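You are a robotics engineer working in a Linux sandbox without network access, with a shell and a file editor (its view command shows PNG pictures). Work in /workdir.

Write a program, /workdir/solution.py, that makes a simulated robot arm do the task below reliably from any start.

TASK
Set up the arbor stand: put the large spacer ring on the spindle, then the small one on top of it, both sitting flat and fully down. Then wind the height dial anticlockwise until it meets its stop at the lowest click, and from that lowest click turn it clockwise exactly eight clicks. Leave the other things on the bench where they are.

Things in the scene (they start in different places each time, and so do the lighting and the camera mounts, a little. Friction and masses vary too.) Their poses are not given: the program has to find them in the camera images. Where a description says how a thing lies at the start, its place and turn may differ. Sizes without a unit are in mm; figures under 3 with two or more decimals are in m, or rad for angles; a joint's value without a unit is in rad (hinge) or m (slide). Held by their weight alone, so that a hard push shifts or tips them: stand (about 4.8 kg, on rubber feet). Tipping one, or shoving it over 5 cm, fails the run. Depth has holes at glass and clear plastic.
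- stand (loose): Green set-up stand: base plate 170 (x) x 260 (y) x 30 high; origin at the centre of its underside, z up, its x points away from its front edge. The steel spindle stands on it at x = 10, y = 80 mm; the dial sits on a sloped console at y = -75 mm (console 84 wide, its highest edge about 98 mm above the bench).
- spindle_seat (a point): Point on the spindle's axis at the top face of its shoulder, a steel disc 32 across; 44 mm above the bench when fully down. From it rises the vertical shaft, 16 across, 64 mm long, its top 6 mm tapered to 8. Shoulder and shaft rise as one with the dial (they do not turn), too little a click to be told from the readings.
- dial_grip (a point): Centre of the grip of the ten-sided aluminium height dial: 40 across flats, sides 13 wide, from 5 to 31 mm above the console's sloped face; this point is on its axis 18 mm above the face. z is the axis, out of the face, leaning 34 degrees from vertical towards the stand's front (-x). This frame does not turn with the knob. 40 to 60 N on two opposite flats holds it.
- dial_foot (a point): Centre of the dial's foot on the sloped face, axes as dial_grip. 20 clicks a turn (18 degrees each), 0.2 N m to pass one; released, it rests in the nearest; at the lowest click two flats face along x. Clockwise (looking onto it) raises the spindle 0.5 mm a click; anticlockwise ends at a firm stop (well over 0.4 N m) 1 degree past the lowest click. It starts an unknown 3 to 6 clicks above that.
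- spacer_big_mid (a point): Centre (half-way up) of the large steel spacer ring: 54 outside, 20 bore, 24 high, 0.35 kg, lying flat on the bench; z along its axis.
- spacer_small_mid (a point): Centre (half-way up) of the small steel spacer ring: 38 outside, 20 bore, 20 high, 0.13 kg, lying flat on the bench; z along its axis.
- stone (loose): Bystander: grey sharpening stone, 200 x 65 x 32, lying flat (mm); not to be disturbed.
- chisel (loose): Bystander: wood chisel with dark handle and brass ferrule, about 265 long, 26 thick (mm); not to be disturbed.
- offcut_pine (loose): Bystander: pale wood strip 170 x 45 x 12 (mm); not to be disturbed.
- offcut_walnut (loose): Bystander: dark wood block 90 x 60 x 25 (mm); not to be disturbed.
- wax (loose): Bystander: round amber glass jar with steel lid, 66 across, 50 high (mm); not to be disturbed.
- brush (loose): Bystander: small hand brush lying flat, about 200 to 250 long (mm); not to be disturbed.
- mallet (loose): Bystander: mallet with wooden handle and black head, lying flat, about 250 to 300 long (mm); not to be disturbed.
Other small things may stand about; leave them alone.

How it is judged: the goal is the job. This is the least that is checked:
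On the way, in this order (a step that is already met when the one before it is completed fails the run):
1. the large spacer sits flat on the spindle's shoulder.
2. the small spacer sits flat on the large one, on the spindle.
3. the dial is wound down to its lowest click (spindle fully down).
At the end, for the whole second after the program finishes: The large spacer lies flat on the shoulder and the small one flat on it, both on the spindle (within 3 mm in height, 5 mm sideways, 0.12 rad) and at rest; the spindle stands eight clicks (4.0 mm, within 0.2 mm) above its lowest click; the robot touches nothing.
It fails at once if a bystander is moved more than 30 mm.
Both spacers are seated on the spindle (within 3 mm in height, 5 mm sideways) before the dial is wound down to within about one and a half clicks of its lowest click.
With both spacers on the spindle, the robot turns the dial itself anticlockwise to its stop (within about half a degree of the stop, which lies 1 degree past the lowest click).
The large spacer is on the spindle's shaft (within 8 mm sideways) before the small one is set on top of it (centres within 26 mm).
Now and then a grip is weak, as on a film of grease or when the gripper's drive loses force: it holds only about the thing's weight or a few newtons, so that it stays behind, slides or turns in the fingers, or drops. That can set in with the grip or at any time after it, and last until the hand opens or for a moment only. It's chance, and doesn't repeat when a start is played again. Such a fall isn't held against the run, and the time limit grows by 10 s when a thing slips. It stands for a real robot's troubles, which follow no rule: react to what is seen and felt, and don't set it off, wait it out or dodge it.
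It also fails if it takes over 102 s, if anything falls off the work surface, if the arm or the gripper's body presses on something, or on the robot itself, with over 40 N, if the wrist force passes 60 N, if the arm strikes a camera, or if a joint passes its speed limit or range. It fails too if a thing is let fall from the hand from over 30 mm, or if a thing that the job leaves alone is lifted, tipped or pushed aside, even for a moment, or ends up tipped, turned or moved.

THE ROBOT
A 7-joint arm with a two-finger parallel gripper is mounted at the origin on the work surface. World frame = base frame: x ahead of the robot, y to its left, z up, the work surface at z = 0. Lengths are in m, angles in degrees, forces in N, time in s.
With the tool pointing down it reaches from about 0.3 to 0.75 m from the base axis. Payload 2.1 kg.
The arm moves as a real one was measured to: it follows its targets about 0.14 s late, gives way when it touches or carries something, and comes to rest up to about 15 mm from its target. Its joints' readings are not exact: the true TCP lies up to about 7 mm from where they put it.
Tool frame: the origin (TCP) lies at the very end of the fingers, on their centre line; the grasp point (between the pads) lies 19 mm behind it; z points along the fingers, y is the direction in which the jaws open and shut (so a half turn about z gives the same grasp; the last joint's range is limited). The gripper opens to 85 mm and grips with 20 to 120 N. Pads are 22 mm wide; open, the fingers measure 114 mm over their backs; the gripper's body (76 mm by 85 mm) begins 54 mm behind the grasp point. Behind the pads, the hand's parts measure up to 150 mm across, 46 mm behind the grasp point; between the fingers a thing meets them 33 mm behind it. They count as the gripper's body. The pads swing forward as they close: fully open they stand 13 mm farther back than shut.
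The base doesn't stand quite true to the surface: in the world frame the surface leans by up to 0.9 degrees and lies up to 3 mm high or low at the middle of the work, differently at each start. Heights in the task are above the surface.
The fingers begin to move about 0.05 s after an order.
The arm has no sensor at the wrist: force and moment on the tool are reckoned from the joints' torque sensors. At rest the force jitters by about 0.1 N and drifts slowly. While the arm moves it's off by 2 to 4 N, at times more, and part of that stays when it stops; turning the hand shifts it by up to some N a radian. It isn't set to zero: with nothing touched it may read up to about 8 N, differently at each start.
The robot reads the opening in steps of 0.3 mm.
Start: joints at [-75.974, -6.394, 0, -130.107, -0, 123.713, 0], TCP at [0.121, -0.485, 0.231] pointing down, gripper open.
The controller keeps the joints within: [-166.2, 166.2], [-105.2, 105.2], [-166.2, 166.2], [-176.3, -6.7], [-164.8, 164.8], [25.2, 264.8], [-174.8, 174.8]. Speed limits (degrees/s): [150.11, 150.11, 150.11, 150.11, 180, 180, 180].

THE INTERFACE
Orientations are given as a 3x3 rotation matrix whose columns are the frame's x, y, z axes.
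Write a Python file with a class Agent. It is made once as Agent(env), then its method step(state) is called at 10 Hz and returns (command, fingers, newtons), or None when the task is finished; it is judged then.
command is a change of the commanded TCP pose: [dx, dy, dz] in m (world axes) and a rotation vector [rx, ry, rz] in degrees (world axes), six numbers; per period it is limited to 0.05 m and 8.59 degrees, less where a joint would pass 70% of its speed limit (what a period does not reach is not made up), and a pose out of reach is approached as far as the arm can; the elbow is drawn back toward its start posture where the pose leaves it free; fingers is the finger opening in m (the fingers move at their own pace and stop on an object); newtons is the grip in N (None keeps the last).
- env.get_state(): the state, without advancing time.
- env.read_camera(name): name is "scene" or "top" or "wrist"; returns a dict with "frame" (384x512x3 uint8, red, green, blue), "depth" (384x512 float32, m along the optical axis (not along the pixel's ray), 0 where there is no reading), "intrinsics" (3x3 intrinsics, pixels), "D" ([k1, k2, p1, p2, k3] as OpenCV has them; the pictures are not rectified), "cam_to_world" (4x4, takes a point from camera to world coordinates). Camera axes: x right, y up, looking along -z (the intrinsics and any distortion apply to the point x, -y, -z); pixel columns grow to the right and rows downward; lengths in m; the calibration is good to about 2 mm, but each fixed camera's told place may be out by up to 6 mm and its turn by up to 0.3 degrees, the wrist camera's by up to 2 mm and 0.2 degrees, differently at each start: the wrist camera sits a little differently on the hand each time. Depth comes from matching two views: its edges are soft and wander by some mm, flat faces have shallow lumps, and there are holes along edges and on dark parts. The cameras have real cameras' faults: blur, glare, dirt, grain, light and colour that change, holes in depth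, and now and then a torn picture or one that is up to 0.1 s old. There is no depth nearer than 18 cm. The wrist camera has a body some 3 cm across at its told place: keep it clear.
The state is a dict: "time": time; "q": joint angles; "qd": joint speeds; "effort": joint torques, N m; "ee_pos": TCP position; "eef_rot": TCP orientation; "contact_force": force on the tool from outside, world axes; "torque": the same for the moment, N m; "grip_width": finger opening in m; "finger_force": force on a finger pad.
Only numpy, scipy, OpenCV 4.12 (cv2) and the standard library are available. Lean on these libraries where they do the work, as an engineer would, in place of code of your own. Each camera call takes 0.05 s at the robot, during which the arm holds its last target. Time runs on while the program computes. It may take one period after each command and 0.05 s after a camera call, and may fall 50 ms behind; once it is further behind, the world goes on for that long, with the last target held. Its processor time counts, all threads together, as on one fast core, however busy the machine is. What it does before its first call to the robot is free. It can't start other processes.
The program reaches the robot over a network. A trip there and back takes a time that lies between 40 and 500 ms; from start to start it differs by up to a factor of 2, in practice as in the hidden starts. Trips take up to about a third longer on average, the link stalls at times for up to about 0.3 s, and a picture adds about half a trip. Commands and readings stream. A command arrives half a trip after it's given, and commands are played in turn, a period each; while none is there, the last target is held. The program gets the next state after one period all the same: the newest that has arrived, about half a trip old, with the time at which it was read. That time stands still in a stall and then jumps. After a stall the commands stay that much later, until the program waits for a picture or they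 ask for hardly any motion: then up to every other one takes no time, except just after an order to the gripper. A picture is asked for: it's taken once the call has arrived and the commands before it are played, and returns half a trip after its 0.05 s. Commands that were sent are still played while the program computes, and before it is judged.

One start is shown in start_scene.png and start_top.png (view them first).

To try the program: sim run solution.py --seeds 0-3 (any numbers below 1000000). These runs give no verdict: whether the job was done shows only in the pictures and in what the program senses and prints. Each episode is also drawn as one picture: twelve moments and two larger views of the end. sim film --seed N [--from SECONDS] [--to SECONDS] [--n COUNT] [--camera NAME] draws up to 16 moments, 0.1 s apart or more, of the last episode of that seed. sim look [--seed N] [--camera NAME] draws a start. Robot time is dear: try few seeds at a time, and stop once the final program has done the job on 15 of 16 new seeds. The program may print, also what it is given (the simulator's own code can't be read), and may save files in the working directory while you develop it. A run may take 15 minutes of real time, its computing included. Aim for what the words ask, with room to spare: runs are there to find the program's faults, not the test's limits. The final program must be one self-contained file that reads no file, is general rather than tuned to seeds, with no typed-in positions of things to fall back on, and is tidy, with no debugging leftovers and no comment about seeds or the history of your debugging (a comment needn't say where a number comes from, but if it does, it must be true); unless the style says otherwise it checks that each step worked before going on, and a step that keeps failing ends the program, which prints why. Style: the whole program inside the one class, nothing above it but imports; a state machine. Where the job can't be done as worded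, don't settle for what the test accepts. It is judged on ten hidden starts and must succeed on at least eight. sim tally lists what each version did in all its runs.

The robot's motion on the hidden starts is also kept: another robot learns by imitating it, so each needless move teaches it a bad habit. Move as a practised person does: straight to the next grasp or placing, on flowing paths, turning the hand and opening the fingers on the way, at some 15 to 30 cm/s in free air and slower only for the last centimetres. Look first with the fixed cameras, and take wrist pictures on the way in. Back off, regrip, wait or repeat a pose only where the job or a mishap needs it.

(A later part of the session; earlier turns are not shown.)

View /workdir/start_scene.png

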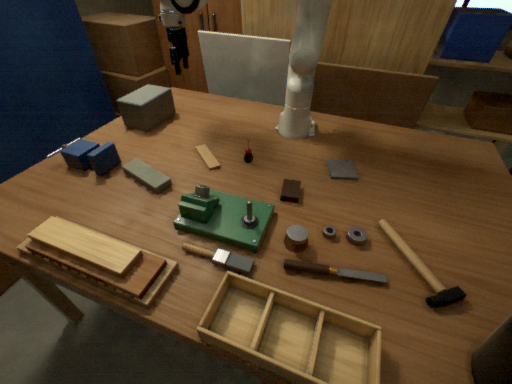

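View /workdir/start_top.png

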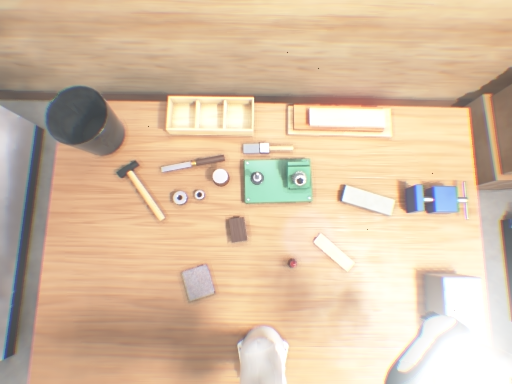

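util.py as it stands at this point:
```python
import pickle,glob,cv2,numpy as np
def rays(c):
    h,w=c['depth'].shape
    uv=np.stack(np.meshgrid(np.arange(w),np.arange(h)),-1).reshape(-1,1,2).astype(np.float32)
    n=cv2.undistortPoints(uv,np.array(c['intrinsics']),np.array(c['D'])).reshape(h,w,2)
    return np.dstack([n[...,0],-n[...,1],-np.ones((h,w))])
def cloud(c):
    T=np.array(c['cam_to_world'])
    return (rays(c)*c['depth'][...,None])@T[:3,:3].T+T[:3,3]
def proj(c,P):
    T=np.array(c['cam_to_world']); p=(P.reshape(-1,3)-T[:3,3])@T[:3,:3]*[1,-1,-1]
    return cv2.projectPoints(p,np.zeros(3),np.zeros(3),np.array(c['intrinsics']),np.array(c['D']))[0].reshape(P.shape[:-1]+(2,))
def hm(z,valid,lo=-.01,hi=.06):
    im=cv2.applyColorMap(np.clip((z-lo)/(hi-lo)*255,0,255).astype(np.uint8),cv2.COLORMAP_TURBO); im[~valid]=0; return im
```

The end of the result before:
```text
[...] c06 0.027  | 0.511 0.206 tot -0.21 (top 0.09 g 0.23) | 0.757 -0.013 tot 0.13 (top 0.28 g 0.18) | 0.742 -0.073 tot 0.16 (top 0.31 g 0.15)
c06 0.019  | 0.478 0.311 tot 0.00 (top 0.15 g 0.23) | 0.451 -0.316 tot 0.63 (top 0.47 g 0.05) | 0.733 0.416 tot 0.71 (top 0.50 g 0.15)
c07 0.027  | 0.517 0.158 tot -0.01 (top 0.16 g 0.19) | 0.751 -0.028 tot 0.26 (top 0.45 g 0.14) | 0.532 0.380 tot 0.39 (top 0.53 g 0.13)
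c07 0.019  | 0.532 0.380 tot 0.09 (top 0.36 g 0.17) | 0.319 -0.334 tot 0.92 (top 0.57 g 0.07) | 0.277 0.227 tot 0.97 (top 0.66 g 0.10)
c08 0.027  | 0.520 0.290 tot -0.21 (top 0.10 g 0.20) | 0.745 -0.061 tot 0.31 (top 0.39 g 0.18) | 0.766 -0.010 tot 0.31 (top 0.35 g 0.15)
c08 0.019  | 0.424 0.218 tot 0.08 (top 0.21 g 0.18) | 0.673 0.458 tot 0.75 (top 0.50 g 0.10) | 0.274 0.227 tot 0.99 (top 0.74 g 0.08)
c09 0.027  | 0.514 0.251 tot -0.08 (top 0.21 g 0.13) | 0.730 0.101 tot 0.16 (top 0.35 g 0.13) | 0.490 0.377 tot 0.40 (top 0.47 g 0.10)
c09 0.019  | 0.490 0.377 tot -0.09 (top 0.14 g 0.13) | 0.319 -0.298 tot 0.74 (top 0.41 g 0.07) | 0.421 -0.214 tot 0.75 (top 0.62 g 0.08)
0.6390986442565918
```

```bash
cd /workdir; cat > ex1.py <<'E'
import numpy as np, pickle, os, cv2
from scipy.spatial.transform import Rotation as Rot
KN={0:((.5676,-.1882,-11.8),(.538,.320),(.475,.221)),1:((.6242,-.0127,11.2),(.505,.362),(.502,.182))}
class Agent:
    def __init__(s, env):
        s.env=env; s.g=None; s.log=[]; s.pics=[]; s.w=.085
    def step(s, st):
        s.st=st
        if s.g is None:
            s.p=st['ee_pos'].copy(); s.R=Rot.from_matrix(st['eef_rot']); s.g=s.run()
        try: p,R=next(s.g)
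        except StopIteration:
            pickle.dump((s.log,s.pics),open('data/e1_%d.pkl'%s.k,'wb')); return None
        c=np.r_[p-s.p,(R*s.R.inv()).as_rotvec(degrees=True)]; s.p,s.R=p,R
        s.log.append((st,p,R.as_matrix()))
        return c,s.w,50
    def move(s,p,R,v=.25,hold=8):
        p0,R0=s.p,s.R; rv=(R*R0.inv()).as_rotvec()
        n=int(max(np.linalg.norm(p-p0)/v*1.3,np.linalg.norm(rv)/.8,.6)*10)
        for i in range(1,n+1):
            u=i/n;u=u*u*(3-2*u)
            yield p0+(p-p0)*u,Rot.from_rotvec(rv*u)*R0
        for i in range(hold): yield s.p,s.R
    def pic(s):
        s.pics.append((s.env.read_camera('wrist'),s.env.get_state()))
    def run(s):
        s.k=0 if s.st['contact_force'][0]>1.2 else 1
        (x,y,a),b,sm=KN[s.k]
        down=lambda a:Rot.from_euler('z',a,degrees=True)*Rot.from_euler('x',180,degrees=True)
        Rz=Rot.from_euler('z',a,degrees=True)
        for p in (b,sm):
            yield from s.move(np.r_[p,.20],down(0),hold=0)
            yield from s.move(np.r_[p,.09],down(0)); s.pic()
        yield from s.move(np.r_[sm,.18],down(0),hold=0)
        sp=np.r_[x,y,0]+Rz.apply([.01,.08,0])
        yield from s.move(sp+[-.05,0,.17],down(0)); s.pic()
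        yield from s.move(sp+[0,0,.14],down(0)); s.pic()
        Rd=Rz*Rot.from_euler('y',-34,degrees=True); dl=np.r_[x,y,0]+Rz.apply([-.01,-.075,.09])
        for h in (.12,.07):
            yield from s.move(dl+Rd.apply([0,0,h]),Rd*down(0)); s.pic()
        yield from s.move(dl+Rd.apply([0,0,.07]),Rd*down(80)); s.pic()
        yield from s.move(dl+Rd.apply([0,0,.07]),Rd*down(-80)); s.pic()
        s.w=.04
        yield from s.move(s.p,s.R); s.pic()
E
sim run ex1.py --seeds 0-1; cat > v3.py <<'E'
from util import *
for k in (0,1):
    log,pics=pickle.load(open('data/e1_%d.pkl'%k,'rb'))
    ims=[c['frame'][...,::-1] for c,_ in pics]
    cv2.imwrite('pics/w%d.png'%k,np.vstack([np.hstack(ims[i:i+3]) for i in (0,3,6)]))
    ims=[hm(cloud(c)[...,2],c['depth']>0,-.01,.13) for c,_ in pics]
    cv2.imwrite('pics/wd%d.png'%k,np.vstack([np.hstack(ims[i:i+3]) for i in (0,3,6)]))
E
python3 v3.py; ls pics
```

View /workdir/pics/w0.png

View /workdir/pics/wd0.png

View /workdir/pics/w1.png

```text
seed 0: ran (26.97 s)
  peaks (forces smoothed over 0.04 s; joint_speed as a share of its limit): {'wrist_N': 2.27, 'joint_speed': 0.67}
seed 1: ran (26.74 s, 0.09 s of it while the program computed)
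  peaks (forces smoothed over 0.04 s; joint_speed as a share of its limit): {'wrist_N': 2.15, 'joint_speed': 0.71}
seed 0 drawn, picture: /workdir/pics/film_12_0.png
seed 1 drawn, picture: /workdir/pics/film_12_1.png
2 run
all_scene.png
all_top.png
d0.png
d2.png
d7.png
film_12_0.png
film_12_1.png
w0.png
w1.png
wd0.png
wd1.png
```

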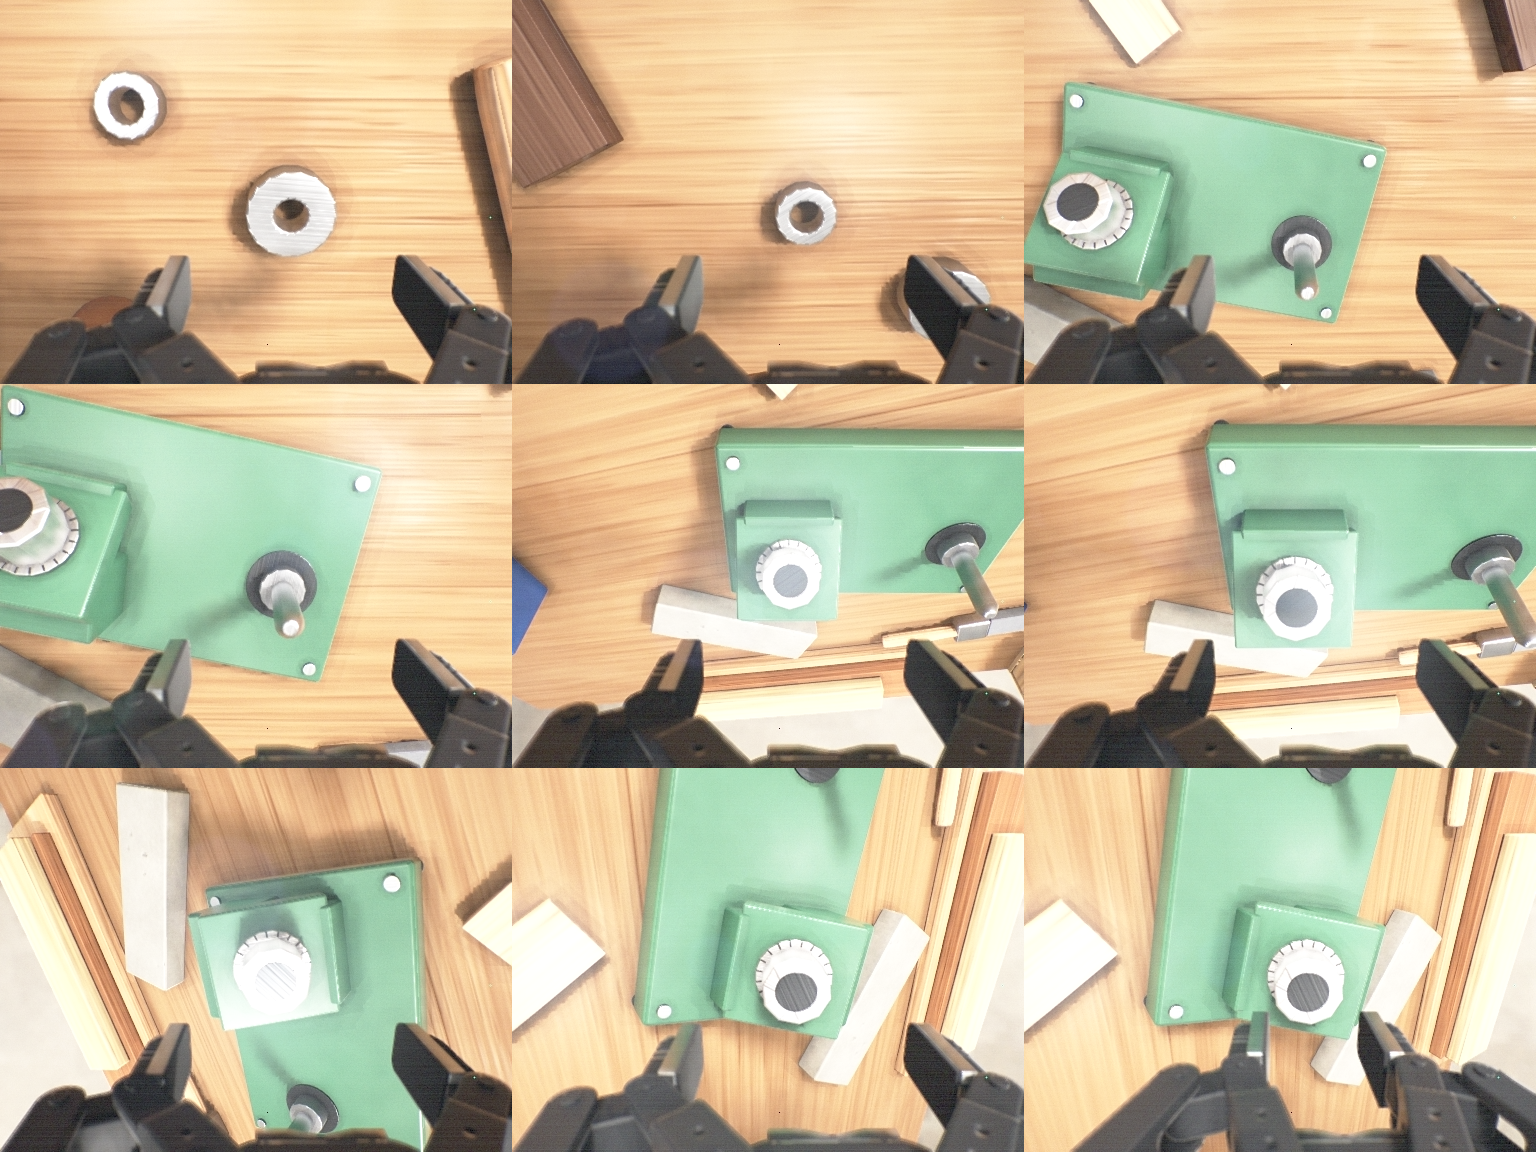

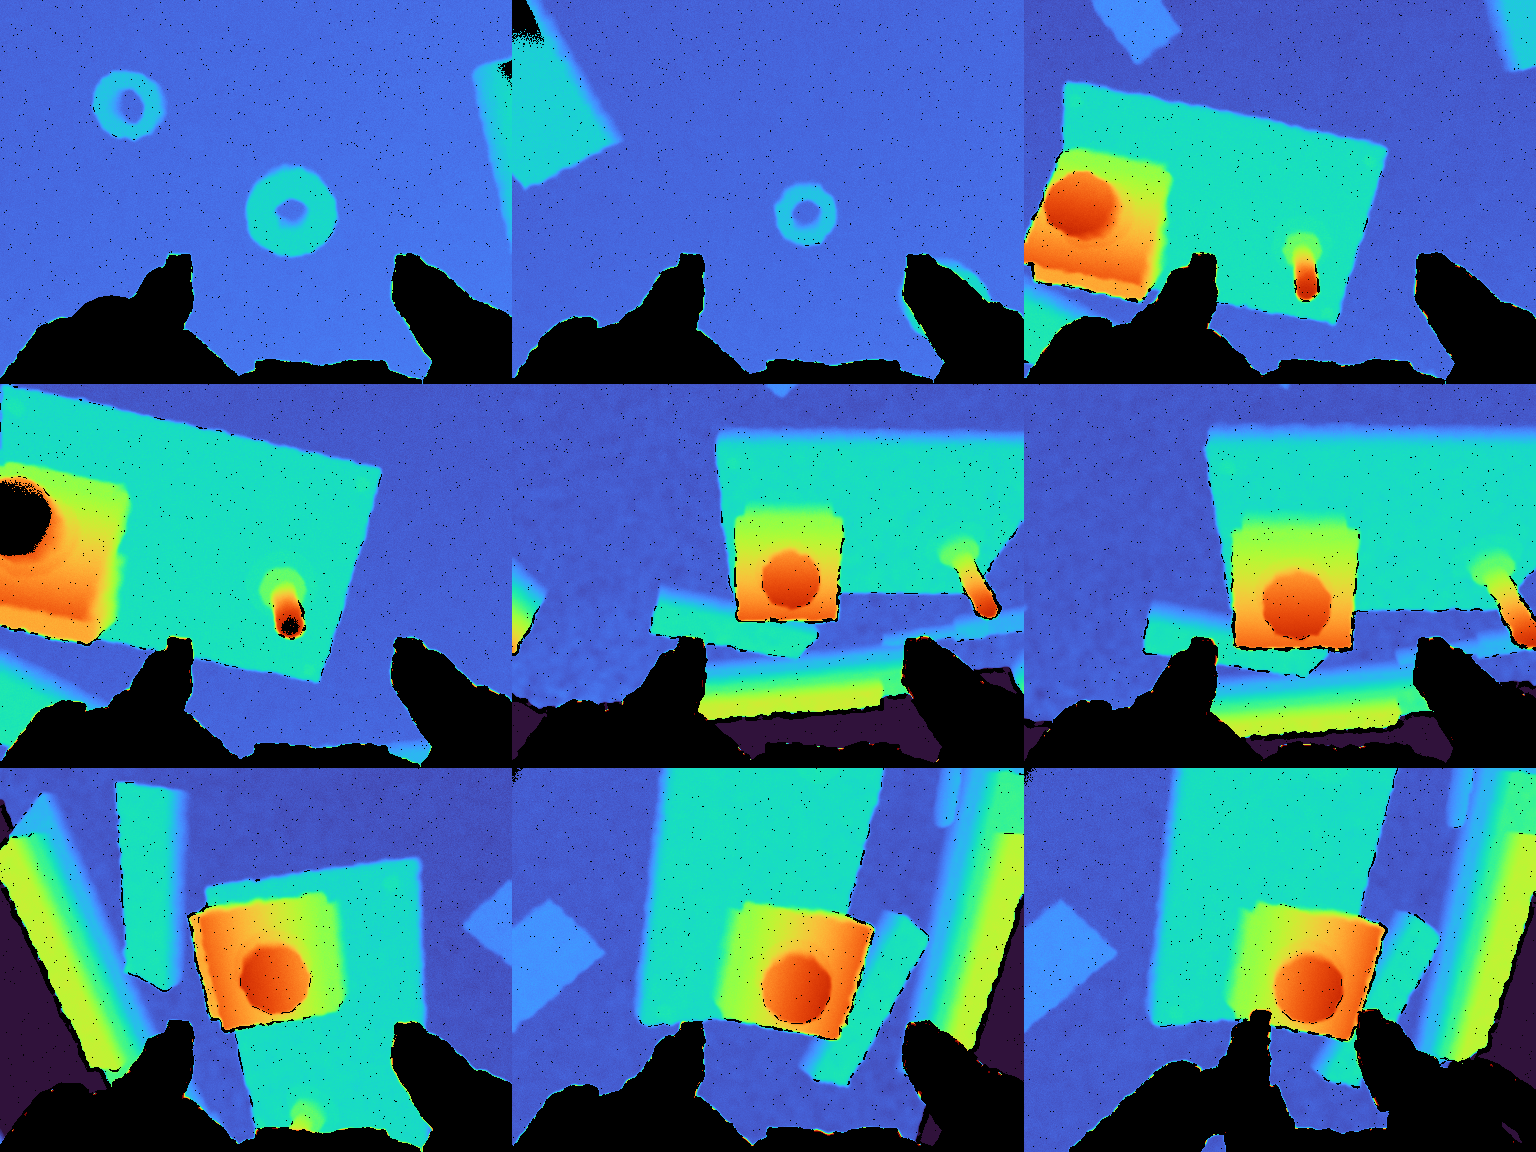

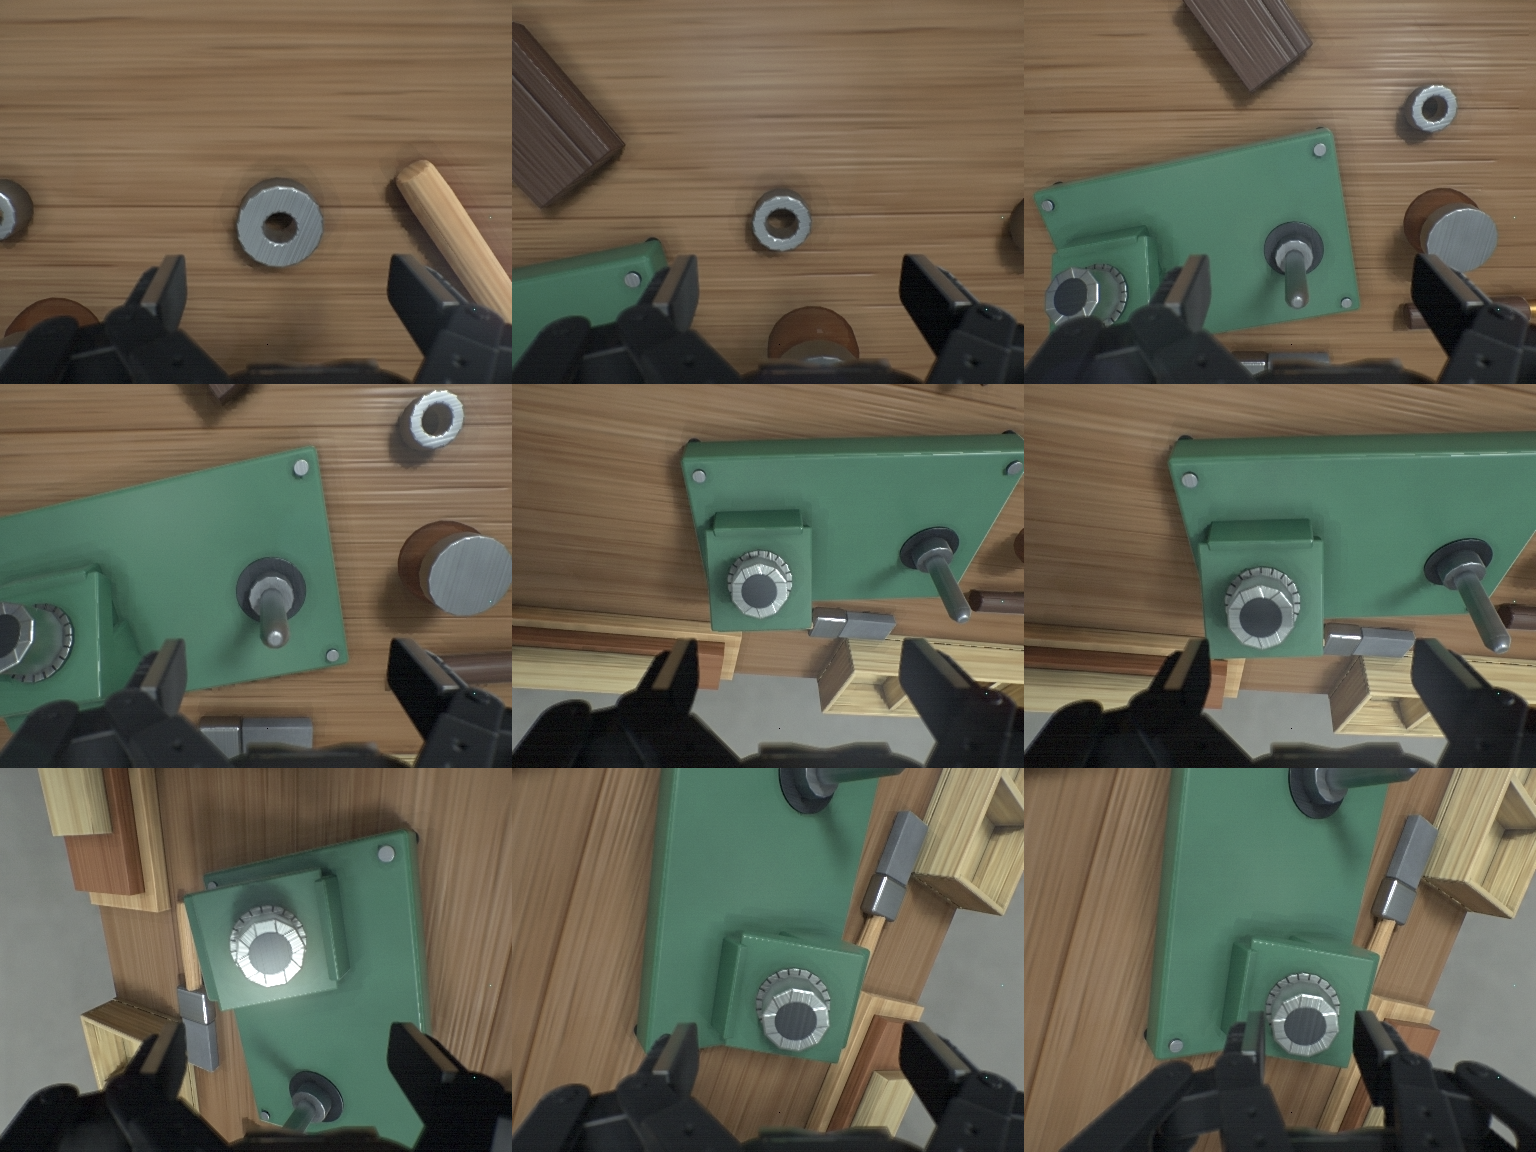

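```bash
cd /workdir; cat > v4.py <<'E'
from util import *
from scipy.spatial.transform import Rotation as Rot
np.set_printoptions(precision=1,suppress=True,linewidth=200)
rows=[]
for k,cs in ((0,[(4,278,190),(5,272,218),(6,275,208),(7,283,218)]),(1,[(4,248,203),(5,238,230),(6,268,186),(7,283,248)])):
    log,pics=pickle.load(open('data/e1_%d.pkl'%k,'rb'))
    rows.append(np.hstack([cv2.resize(pics[i][0]['frame'][y-48:y+48,x-48:x+48,::-1],None,fx=4,fy=4,interpolation=cv2.INTER_CUBIC) for i,x,y in cs]))
    for c,st in pics:
        T=c['cam_to_world'];print('cam in tool',(T[:3,3]-st['ee_pos'])@st['eef_rot']*1000, st['time'])
    if k==0:
      for st,p,R in log[::2]:
        print('%.2f'%st['time'],p*1000,(st['ee_pos']-p)*1000,Rot.from_matrix(st['eef_rot']@R.T).as_rotvec(degrees=True),st['contact_force'],np.round(st['torque']*10,1),'%.1f %.1f'%(st['q'][6],st['grip_width']*1000))
cv2.imwrite('pics/z.png',np.vstack(rows))
E
python3 v4.py
```

View /workdir/pics/z.png

```text
cam in tool [ -73.    15.  -142.5] 6.2417
cam in tool [ -73.1   14.7 -142.4] 8.6333
cam in tool [ -73.    14.7 -142.4] 11.9583
cam in tool [ -73.    14.8 -142.5] 13.5167
cam in tool [ -73.    14.8 -142.4] 15.3917
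cam in tool [ -73.    14.8 -142.5] 17.0167
cam in tool [ -73.    14.8 -142.4] 19.675
cam in tool [ -73.1   14.7 -142.4] 24.05
cam in tool [ -73.    14.7 -142.4] 25.6417
0.00 [ 121.7 -483.9  231.5] [-0.6 -1.1  0. ] [-0.  -0.  -0.1] [ 2.2  3.  -4.9] [ 5.  -1.5  1.4] 0.0 85.3
0.16 [ 126.  -475.6  231.1] [-4.9 -9.4  0.4] [-0.  -0.  -0.9] [ 2.1  2.9 -5. ] [ 4.9 -1.5  1.4] 0.0 85.0
0.36 [ 134.3 -459.6  230.5] [-12.  -24.1  -0.1] [ 0.1  0.1 -2.2] [ 1.1  1.8 -4.6] [3.3 0.  0.9] 0.0 85.0
0.57 [ 146.2 -436.8  229.6] [-17.2 -39.   -3.8] [ 0.7  0.3 -3.4] [ 0.8  2.  -5.6] [3.6 1.1 1.1] -0.0 85.0
0.77 [ 161.2 -407.8  228.5] [-21.6 -51.3  -4.7] [ 1.   0.6 -4.4] [ 0.1  2.3 -4.6] [3.8 1.6 1.3] 0.0 85.0
0.97 [ 179.  -373.4  227.1] [-26.2 -60.8  -3.2] [ 1.   1.  -5.1] [ 0.6  2.1 -5.9] [3.4 1.2 1. ] 0.0 85.0
1.17 [ 199.2 -334.3  225.6] [-29.6 -68.4  -2. ] [ 1.   1.1 -5.7] [-0.4  2.1 -4.7] [3.1 2.6 1. ] -0.0 85.0
1.36 [ 221.4 -291.4  223.9] [-32.5 -76.6  -1.4] [ 1.   1.1 -6.4] [-0.8  2.3 -5.2] [3.4 3.3 1.3] -0.0 85.0
1.56 [ 245.3 -245.2  222.1] [-33.7 -82.7  -1.2] [ 0.8  0.9 -6.5] [-1.5  2.1 -5.4] [2.9 4.6 1.2] 0.0 85.0
1.77 [ 270.5 -196.7  220.2] [-34.1 -84.4  -1. ] [ 0.7  0.8 -6.4] [-1.1  1.8 -6.1] [2.  4.4 1. ] 0.7 85.0
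1.96 [ 296.5 -146.5  218.3] [-36.2 -88.1  -0.1] [ 0.6  0.8 -6.8] [-1.8  2.1 -5.4] [2.6 5.2 1.4] 2.5 85.0
2.17 [322.9 -95.3 216.3] [-36.1 -86.7   0.6] [ 0.3  0.8 -6.9] [-2.2  2.  -5.3] [2.1 5.6 1.4] 5.2 85.0
2.37 [349.5 -44.  214.2] [-37.5 -86.2   0.9] [ 0.1  0.7 -7. ] [-2.9  0.6 -6. ] [-0.6  7.2  1.1] 8.4 85.0
2.56 [375.8   6.8 212.3] [-45.4 -87.2   0.3] [-0.3  0.7 -7.3] [-2.4  1.2 -5.8] [0.8 6.4 1.1] 11.7 85.0
2.76 [401.4  56.2 210.3] [-50.5 -88.1   4.2] [-1.4 -0.2 -7.2] [-3.   1.2 -5.9] [0.8 7.3 1.2] 15.2 85.0
2.97 [426.  103.6 208.5] [-49.4 -84.    6.6] [-1.4 -1.  -6.8] [-4.   1.3 -6. ] [0.8 9.5 1.6] 18.7 85.0
3.16 [449.1 148.3 206.7] [-48.4 -80.3   6.4] [-0.6 -1.  -6.8] [-4.2  0.4 -5.7] [-0.8  9.4  1.6] 21.7 85.0
3.36 [470.4 189.4 205.1] [-45.8 -75.9   5.8] [-0.5 -0.9 -6.3] [-6.  -0.9 -5.6] [-3.2 12.4  2. ] 25.2 85.0
3.57 [489.4 226.2 203.7] [-41.5 -68.2   5.4] [-0.5 -0.7 -5.5] [-5.7 -0.6 -5.1] [-2.6 11.8  2.1] 28.9 85.0
3.77 [505.9 258.  202.4] [-36.4 -60.2   4.7] [-0.3 -0.8 -4.7] [-5.2 -1.8 -4.9] [-4.8 10.9  1.8] 31.9 85.0
3.96 [519.4 284.  201.4] [-31.6 -50.3   3.3] [ 0.2 -0.9 -3.9] [-5.9 -0.7 -4.9] [-3.3 11.9  2.5] 34.1 85.0
4.17 [529.5 303.5 200.6] [-25.6 -38.    2. ] [ 0.5 -0.6 -2.8] [-6.2 -0.3 -6. ] [-3.1 12.4  2.9] 35.3 85.0
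4.37 [535.8 315.8 200.2] [-19.1 -26.6   0.7] [ 0.8 -0.3 -1.7] [-6.6 -1.8 -5.9] [-6.  12.8  2.9] 35.6 85.0
4.57 [538. 320. 200.] [-12.  -13.5  -1. ] [ 0.9 -0.  -0.7] [-5.6 -1.4 -5.5] [-5.2 11.2  2.6] 35.6 85.0
4.76 [538.  320.  171.5] [-6.5 -3.7 26.2] [ 0.9  0.1 -0.2] [-5.4 -1.7 -6.2] [-5.9 10.6  2.4] 35.6 85.0
4.96 [538.  320.  118.5] [-4.6 -2.2 73.6] [ 0.6  0.3 -0.1] [-6.8 -0.6 -4.3] [-3.3 12.4  3.1] 35.6 85.0
5.17 [538. 320.  90.] [-0.6 -0.9 68.3] [0.7 0.3 0.1] [-5.7 -1.2 -1.4] [-3.  10.4  2.6] 35.6 85.0
5.37 [538. 320.  90.] [-0.9 -1.2 14.1] [0.7 0.8 0.4] [-5.6 -0.2 -4.3] [-1.3 10.5  2.7] 35.8 85.0
5.57 [538. 320.  90.] [-1.9 -1.2 -9.7] [0.6 1.3 0.4] [-5.4 -0.5 -5.3] [-2.5  9.8  2.5] 35.8 85.0
5.77 [538. 320.  90.] [-0.7 -1.  -9.1] [0.2 0.9 0.5] [-5.8 -0.4 -4.8] [-2.7 10.6  2.6] 35.8 85.0
5.96 [538. 320.  90.] [ 0.3 -1.9 -8.7] [-0.2  0.5  0.6] [-5.6 -0.8 -5.4] [-3.5 10.5  2.6] 35.7 85.0
6.35 [528.2 304.5 107.2] [ 10.7  12.9 -26.1] [-0.5  0.3  0.3] [-5.3  0.7 -5.8] [-1.2 10.2  2.4] 35.7 85.0
6.54 [506.5 270.5 145. ] [ 33.9  46.1 -60.3] [-0.3  0.1 -0.1] [-5.6  0.8 -7.1] [-1.8 11.2  2.7] 35.7 85.0
6.75 [484.8 236.5 182.8] [ 49.6  63.1 -74.8] [-0.1  0.1 -0.3] [-4.7  1.5 -7.3] [-0.6  9.8  2.6] 33.4 85.0
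6.94 [475. 221. 200.] [ 41.7  46.2 -49.4] [-0.4  0.2 -0.3] [-5.1 -0.  -6.2] [-2.6 10.2  2.5] 29.9 85.0
7.14 [475.  221.  171.5] [20.8 13.1 19.1] [-0.6 -0.2 -0.4] [-5.2  0.1 -5.3] [-1.5 10.2  2.2] 27.0 85.0
7.34 [475.  221.  118.5] [ 7.7  1.  77.5] [-0.7 -0.4 -0.4] [-4.6 -0.3 -3.2] [-2.4  9.5  2. ] 26.3 85.0
7.54 [475. 221.  90.] [ 1.8 -0.5 68.6] [-0.3 -0.4 -0.4] [-5.8  0.3 -4.1] [-1.6 11.   2.5] 26.3 85.0
7.75 [475. 221.  90.] [-1.4 -1.1 15.3] [ 0.2  0.3 -0.6] [-4.7 -0.9 -5.1] [-2.8  8.8  1.9] 26.3 85.0
7.94 [475. 221.  90.] [-2.5 -1.4 -7.5] [ 0.2  1.  -0.7] [-5.1 -0.6 -5.9] [-3.   9.7  2.4] 26.3 85.0
8.14 [475. 221.  90.] [-1.9 -0.7 -7.5] [ 0.2  0.8 -0.7] [-5.2 -0.1 -4.3] [-2.   9.8  2.4] 26.3 85.0
8.35 [475. 221.  90.] [-1.6 -0.5 -7.4] [ 0.1  0.8 -0.6] [-5.8 -0.9 -4. ] [-3.3 10.7  2.6] 26.3 85.0
8.72 [475.  221.  113.3] [ -1.4  -1.  -30.8] [ 0.   0.7 -0.6] [-5.7 -0.5 -4.4] [-2.7 10.7  2.5] 26.3 85.0
8.93 [475.  221.  156.7] [  0.7  -0.2 -70.5] [ 0.1  0.5 -0.6] [-5.7 -0.6 -6.7] [-3.2 10.7  2.5] 26.3 85.0
9.12 [475. 221. 180.] [  4.   -0.3 -65.7] [-0.3  0.5 -0.6] [-5.4  0.3 -7.3] [-2.2 10.5  2.5] 26.3 85.0
9.33 [477.6 208.3 179.6] [  3.8  11.8 -18.6] [-0.6 -0.2 -0.6] [-4.5  0.2 -5.9] [-2.5  9.5  2.1] 26.3 85.0
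9.53 [484.6 174.4 178.6] [-3.3 42.3  0.2] [-0.6 -0.7 -0.5] [-5.2  0.6 -6.1] [-2.1 10.3  2.1] 25.9 85.0
9.73 [494.6 125.9 177.1] [-9.7 76.8 -0.1] [-0.8 -0.4 -0.4] [-5.2  1.7 -5.2] [ 0.3 10.2  2.3] 24.2 85.0
9.93 [506.3  69.2 175.4] [-13.7 101.   -2.4] [-1.1  0.1 -0.2] [-6.9  1.6 -5.5] [-0.  12.6  2.8] 20.5 85.0
10.13 [518.4  10.9 173.7] [-14.  106.1  -3.7] [-1.2  0.6 -0.2] [-4.2  1.3 -5.6] [0.5 8.5 2. ] 14.6 85.0
10.32 [529.4 -42.5 172.1] [-15.  101.6  -2.3] [-1.2  0.7 -0.3] [-5.3  1.9 -4.8] [ 1.7 10.2  2.6] 8.1 85.0
10.53 [538.1 -84.5 170.8] [-18.8  84.9  -0.5] [-1.   0.5 -0.4] [-6.2  0.  -5.5] [-1.7 11.7  2.8] 1.4 85.0
10.73 [ 543.1 -108.6  170.1] [-19.8  56.5   2.2] [-0.8  0.2 -0.4] [-6.3  0.8 -6.1] [-0.6 12.   2.9] -4.8 85.0
10.93 [ 543.7 -111.9  170. ] [-13.1  23.1   1.9] [-0.7 -0.1 -0.4] [-6.5  0.1 -6.3] [-1.6 12.6  3.2] -9.0 85.0
11.13 [ 543.7 -111.9  170. ] [-6.6  1.4 -1. ] [-0.9 -0.2 -0.5] [-6.3 -0.  -5.2] [-1.  12.3  3. ] -11.3 85.0
11.33 [ 543.7 -111.9  170. ] [-4.2 -1.2 -2.5] [-1.  -0.1 -0.4] [-7.1 -0.1 -6. ] [-2.2 13.5  3.1] -11.6 85.0
11.53 [ 543.7 -111.9  170. ] [-3.4  1.1 -2.5] [-0.9 -0.1 -0.2] [-6.2 -0.4 -5.7] [-2.8 12.1  2.6] -11.6 85.0
11.73 [ 547.5 -111.9  167.8] [-7.   1.3 -0.3] [-0.8 -0.2 -0.2] [-5.6 -0.6 -5.6] [-3.  11.   2.5] -11.6 85.0
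12.15 [ 568.7 -111.9  155. ] [-28.1   1.3  12.5] [-0.7 -0.2 -0.2] [-5.1 -0.7 -5.9] [-3.4 10.   2. ] -11.6 85.0
12.35 [ 590.  -111.9  142.2] [-42.6   1.6  22.9] [-0.8 -0.2 -0. ] [-7.8  0.2 -3.5] [-0.9 14.2  3.2] -11.6 85.0
12.56 [ 593.7 -111.9  140. ] [-26.5   2.2  13.3] [-0.9  0.1  0.2] [-7.1  0.2 -4.8] [-1.5 13.3  3.2] -11.6 85.0
12.76 [ 593.7 -111.9  140. ] [-10.1   1.7  -0.7] [-1.   0.5  0.4] [-5.4  0.7 -4.3] [ 0.1 10.7  2.8] -11.6 85.0
12.95 [ 593.7 -111.9  140. ] [-5.5  0.6 -4.6] [-0.9  0.6  0.4] [-6.  -1.3 -4.6] [-3.5 11.2  2.6] -11.6 85.0
13.15 [ 593.7 -111.9  140. ] [-4.2  0.2 -3.5] [-0.9  0.4  0.3] [-5.7 -0.3 -5.1] [-2.3 10.9  2.7] -11.6 85.0
13.35 [ 589.7 -116.5  141.7] [ 0.   5.1 -5.1] [-0.6  1.6  0.7] [-6.8 -1.  -5. ] [-3.5 12.7  2.8] -11.6 85.0
13.72 [ 563.4 -146.7  152.8] [ 27.1  34.7 -16.1] [0.2 9.  3.1] [-5.9  0.6 -6. ] [-1.3 11.1  2.5] -11.6 85.0
13.93 [ 525.6 -190.   168.8] [ 70.3  60.9 -31. ] [ 0.7 15.8  5.2] [-3.8  1.6 -6.4] [-0.2 11.6  2.9] -11.7 85.0
14.12 [ 491.5 -228.9  183.2] [ 84.9  58.9 -35.8] [ 1.4 16.7  5.3] [-2.3  2.3 -7.7] [ 1.7 12.4  2.7] -16.1 85.0
14.32 [ 476.8 -245.8  189.5] [ 57.1  28.4 -22. ] [ 1.5 10.   3.1] [-3.2  0.4 -8.7] [-0.7 18.   1.7] -31.4 85.0
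14.52 [ 476.8 -245.8  189.5] [15.6 -2.7 -9.1] [0.3 3.1 0.4] [-4.4  0.2 -8.8] [ 0.1 20.8  1. ] -52.3 85.0
14.72 [ 476.8 -245.8  189.5] [ 1.8 -5.6 -5.7] [ 0.2  1.2 -0.2] [-3.3  0.1 -9.2] [-0.1 21.8  0.9] -59.1 85.0
14.92 [ 476.8 -245.8  189.5] [ 4.  -1.5 -5.3] [0.2 1.1 0.1] [-3.  -1.1 -8.9] [-2.  21.4 -0.4] -59.1 85.0
15.12 [ 476.8 -245.8  189.5] [ 4.2 -1.1 -5.3] [0.2 1.1 0.1] [-3.9 -0.7 -8.6] [-1.4 22.2  0.3] -59.1 85.0
15.49 [ 483.9 -247.3  178.7] [-2.9  0.4  5.4] [0.3 1.1 0.1] [-4.  -1.  -8.6] [-1.7 22.4 -0. ] -59.1 85.0
15.70 [ 497.1 -250.1  158.8] [-17.    5.2  23.8] [ 0.7  0.6 -0.1] [-2.1  0.3 -6.9] [ 0.1 18.6  1.1] -61.7 85.0
15.90 [ 504.2 -251.6  148. ] [-22.2  11.5  25. ] [ 1.4 -0.3  0.1] [-4.6  1.1 -7.1] [ 1.  21.8  2.3] -72.0 85.0
16.10 [ 504.2 -251.6  148. ] [-12.6   7.5   9. ] [ 0.9 -0.1  0.1] [-4.3  0.9 -7.7] [ 0.9 22.3  2.3] -80.7 85.0
16.30 [ 504.2 -251.6  148. ] [-4.6  6.1 -2.3] [0.5 0.8 0.2] [-4.3 -0.  -7.9] [-0.  22.3  1.5] -82.2 85.0
16.50 [ 504.2 -251.6  148. ] [-1.8  7.9 -3.6] [0.5 0.8 0.4] [-3.8  0.5 -8.5] [-0.  22.1  1.3] -82.2 85.0
16.69 [ 504.2 -251.6  148. ] [-1.9  6.7 -3.4] [0.5 0.8 0.3] [-4.4  1.2 -8.9] [ 1.  23.3  2.3] -82.2 85.0
17.12 [ 504.2 -251.6  148. ] [-1.9  6.7 -3.6] [ 2.3  0.4 -2.3] [-3.7  0.6 -8.5] [ 0.3 22.1  1.7] -82.2 85.0
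17.31 [ 504.2 -251.6  148. ] [-1.7  6.9 -3.6] [ 6.1 -0.3 -8.2] [-4.4  0.2 -8.4] [-0.3 22.6  1.5] -83.2 85.0
17.52 [ 504.2 -251.6  148. ] [-1.7  7.  -3.7] [  9.4  -1.  -13.3] [-4.8 -1.1 -9.4] [-2.6 24.2  0.3] -88.8 85.0
17.71 [ 504.2 -251.6  148. ] [-1.8  6.6 -3.7] [ 11.8  -1.5 -17.1] [-4.5  0.2 -8. ] [-0.3 22.   1.8] -98.0 85.0
17.92 [ 504.2 -251.6  148. ] [-1.9  6.4 -3.7] [ 12.4  -1.7 -18.1] [-4.5 -2.  -8.1] [-3.9 22.  -0.5] -110.9 85.0
18.12 [ 504.2 -251.6  148. ] [-1.9  6.2 -3.7] [ 11.8  -1.6 -17.3] [-4.1 -3.5 -9. ] [-6.6 21.7 -1.7] -124.6 85.0
18.31 [ 504.2 -251.6  148. ] [-1.9  6.2 -3.6] [ 10.3  -1.3 -15. ] [-5.  -6.2 -8.7] [-10.6  22.5  -3.3] -137.6 85.0
18.52 [ 504.2 -251.6  148. ] [-2.   6.2 -3.7] [ 6.8 -0.6 -9.7] [-4.1 -6.8 -7. ] [-11.2  19.3  -3.7] -149.9 85.0
18.71 [ 504.2 -251.6  148. ] [-2.   6.2 -3.7] [ 2.9  0.2 -3.7] [-4.4 -7.4 -7.6] [-12.3  20.   -4.1] -157.9 85.0
18.92 [ 504.2 -251.6  148. ] [-1.8  6.4 -3.6] [ 0.8  0.6 -0.6] [-2.4 -8.5 -7. ] [-13.9  16.   -4.9] -161.7 85.0
19.12 [ 504.2 -251.6  148. ] [-1.7  6.7 -3.6] [ 0.5  0.7 -0.1] [-2.3 -8.2 -7.1] [-13.5  16.2  -4.7] -162.3 85.0
19.31 [ 504.2 -251.6  148. ] [-1.6  6.8 -3.6] [0.4 0.7 0. ] [-2.7 -8.  -7.5] [-13.1  16.9  -4.4] -162.4 85.0
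19.52 [ 504.2 -251.6  148. ] [-1.6  6.8 -3.6] [0.2 0.7 0.4] [-2.6 -8.  -7.4] [-13.   16.8  -4.5] -162.4 85.0
19.88 [ 504.2 -251.6  148. ] [-1.7  6.7 -3.6] [-1.5  1.1  2.9] [-2.7 -7.8 -7.3] [-12.6  16.8  -4.4] -162.4 85.0
20.08 [ 504.2 -251.6  148. ] [-2.2  5.8 -3.7] [-4.4  1.6  7.3] [-2.8 -5.8 -7.4] [-9.3 17.1 -3.2] -162.0 85.0
20.28 [ 504.2 -251.6  148. ] [-2.5  5.1 -3.7] [-6.7  2.1 10.8] [-3.8 -7.6 -7.7] [-12.3  19.   -4.3] -158.2 85.0
20.48 [ 504.2 -251.6  148. ] [-2.3  5.6 -3.7] [-8.7  2.5 13.8] [-2.  -6.2 -8. ] [-10.3  16.6  -3.7] -151.6 85.0
20.68 [ 504.2 -251.6  148. ] [-2.2  5.8 -3.7] [-10.    2.8  16. ] [-4.2 -5.8 -8.6] [-10.   20.9  -3. ] -142.5 85.0
20.88 [ 504.2 -251.6  148. ] [-2.2  5.8 -3.7] [-11.2   3.   17.8] [-5.6 -4.4 -8.9] [-7.9 23.8 -1.9] -131.8 85.0
21.08 [ 504.2 -251.6  148. ] [-2.1  5.9 -3.7] [-12.1   3.2  19.1] [-4.5 -3.8 -8.3] [-6.6 21.8 -1.8] -119.7 85.0
21.27 [ 504.2 -251.6  148. ] [-2.1  5.8 -3.7] [-12.8   3.4  20.3] [-4.6 -1.  -9.3] [-2.7 23.4  0.4] -107.0 85.0
21.48 [ 504.2 -251.6  148. ] [-2.2  5.7 -3.7] [-12.7   3.3  20. ] [-4.1  0.2 -8.8] [-0.4 22.7  1.5] -92.7 85.0
21.68 [ 504.2 -251.6  148. ] [-2.3  5.5 -3.7] [-12.5   3.3  19.7] [-3.   0.8 -8.1] [ 0.8 20.7  1.6] -78.7 85.0
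21.88 [ 504.2 -251.6  148. ] [-2.4  5.3 -3.7] [-12.    3.2  18.9] [-1.8  2.  -6.8] [ 3.2 18.1  2.9] -64.9 85.0
22.08 [ 504.2 -251.6  148. ] [-2.5  5.1 -3.7] [-11.1   3.   17.6] [-0.6  3.1 -7.3] [ 5.  17.2  4.1] -51.6 85.0
22.28 [ 504.2 -251.6  148. ] [-2.6  4.9 -3.7] [-10.    2.8  15.8] [-0.1  4.1 -6.5] [ 6.9 15.7  5.5] -39.3 85.0
22.48 [ 504.2 -251.6  148. ] [-2.6  4.7 -3.7] [-8.7  2.5 13.8] [ 1.4  3.7 -5.9] [ 6.7 13.3  5.2] -28.8 85.0
22.68 [ 504.2 -251.6  148. ] [-2.7  4.6 -3.7] [-6.8  2.1 10.8] [ 2.   3.4 -6.2] [ 6.9 12.8  5.1] -19.4 85.0
22.88 [ 504.2 -251.6  148. ] [-2.8  4.5 -3.7] [-4.4  1.6  7.3] [ 2.7  4.9 -4.7] [ 8.3 10.   7.1] -12.3 85.0
23.07 [ 504.2 -251.6  148. ] [-2.8  4.5 -3.7] [-2.   1.1  3.5] [ 3.7  1.8 -4.3] [5.  8.5 3.7] -7.5 85.0
23.28 [ 504.2 -251.6  148. ] [-2.8  4.4 -3.7] [-0.8  0.8  1.7] [ 2.7  3.8 -4.8] [ 7.4 10.2  6. ] -5.4 85.0
23.48 [ 504.2 -251.6  148. ] [-2.9  4.2 -3.7] [-0.6  0.7  1.4] [ 3.3  4.1 -4.4] [7.7 8.9 6.4] -5.1 85.0
23.68 [ 504.2 -251.6  148. ] [-2.9  4.2 -3.7] [-0.6  0.7  1.3] [ 3.2  3.6 -4.3] [7.  9.1 5.9] -5.1 85.0
23.88 [ 504.2 -251.6  148. ] [-2.9  4.2 -3.7] [-0.6  0.7  1.3] [ 3.3  3.5 -4.3] [6.8 9.3 5.6] -5.1 85.0
24.25 [ 504.2 -251.6  148. ] [-2.9  4.2 -3.7] [-0.6  0.7  1.3] [ 3.5  3.5 -4.8] [6.9 9.1 5.7] -5.0 77.3
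24.45 [ 504.2 -251.6  148. ] [-2.9  4.3 -3.7] [-0.5  0.7  1.3] [ 3.4  3.  -4.7] [6.5 9.2 5.2] -5.0 48.7
24.65 [ 504.2 -251.6  148. ] [-2.9  4.3 -3.7] [-0.5  0.7  1.3] [ 3.2  3.3 -4.5] [6.8 9.3 5.5] -5.0 40.0
24.86 [ 504.2 -251.6  148. ] [-2.9  4.3 -3.7] [-0.5  0.7  1.3] [ 3.3  3.4 -4.6] [6.8 9.3 5.7] -5.0 40.0
25.06 [ 504.2 -251.6  148. ] [-2.9  4.3 -3.7] [-0.5  0.7  1.3] [ 3.1  3.3 -4.6] [6.6 9.5 5.3] -5.0 40.0
25.26 [ 504.2 -251.6  148. ] [-2.9  4.3 -3.7] [-0.5  0.7  1.3] [ 3.1  3.4 -4.8] [6.8 9.7 5.3] -5.0 40.0
cam in tool [ -72.9   15.1 -142.5] 6.3833
cam in tool [ -73.    14.7 -142.4] 9.0167
cam in tool [ -73.    15.  -142.4] 11.25
cam in tool [ -73.    14.7 -142.4] 12.8833
cam in tool [ -73.1   14.8 -142.4] 14.8333
cam in tool [ -73.1   14.8 -142.4] 16.4667
cam in tool [ -73.    14.8 -142.4] 19.2083
cam in tool [ -72.9   14.8 -142.4] 23.65
cam in tool [ -73.1   14.8 -142.4] 25.2917
```

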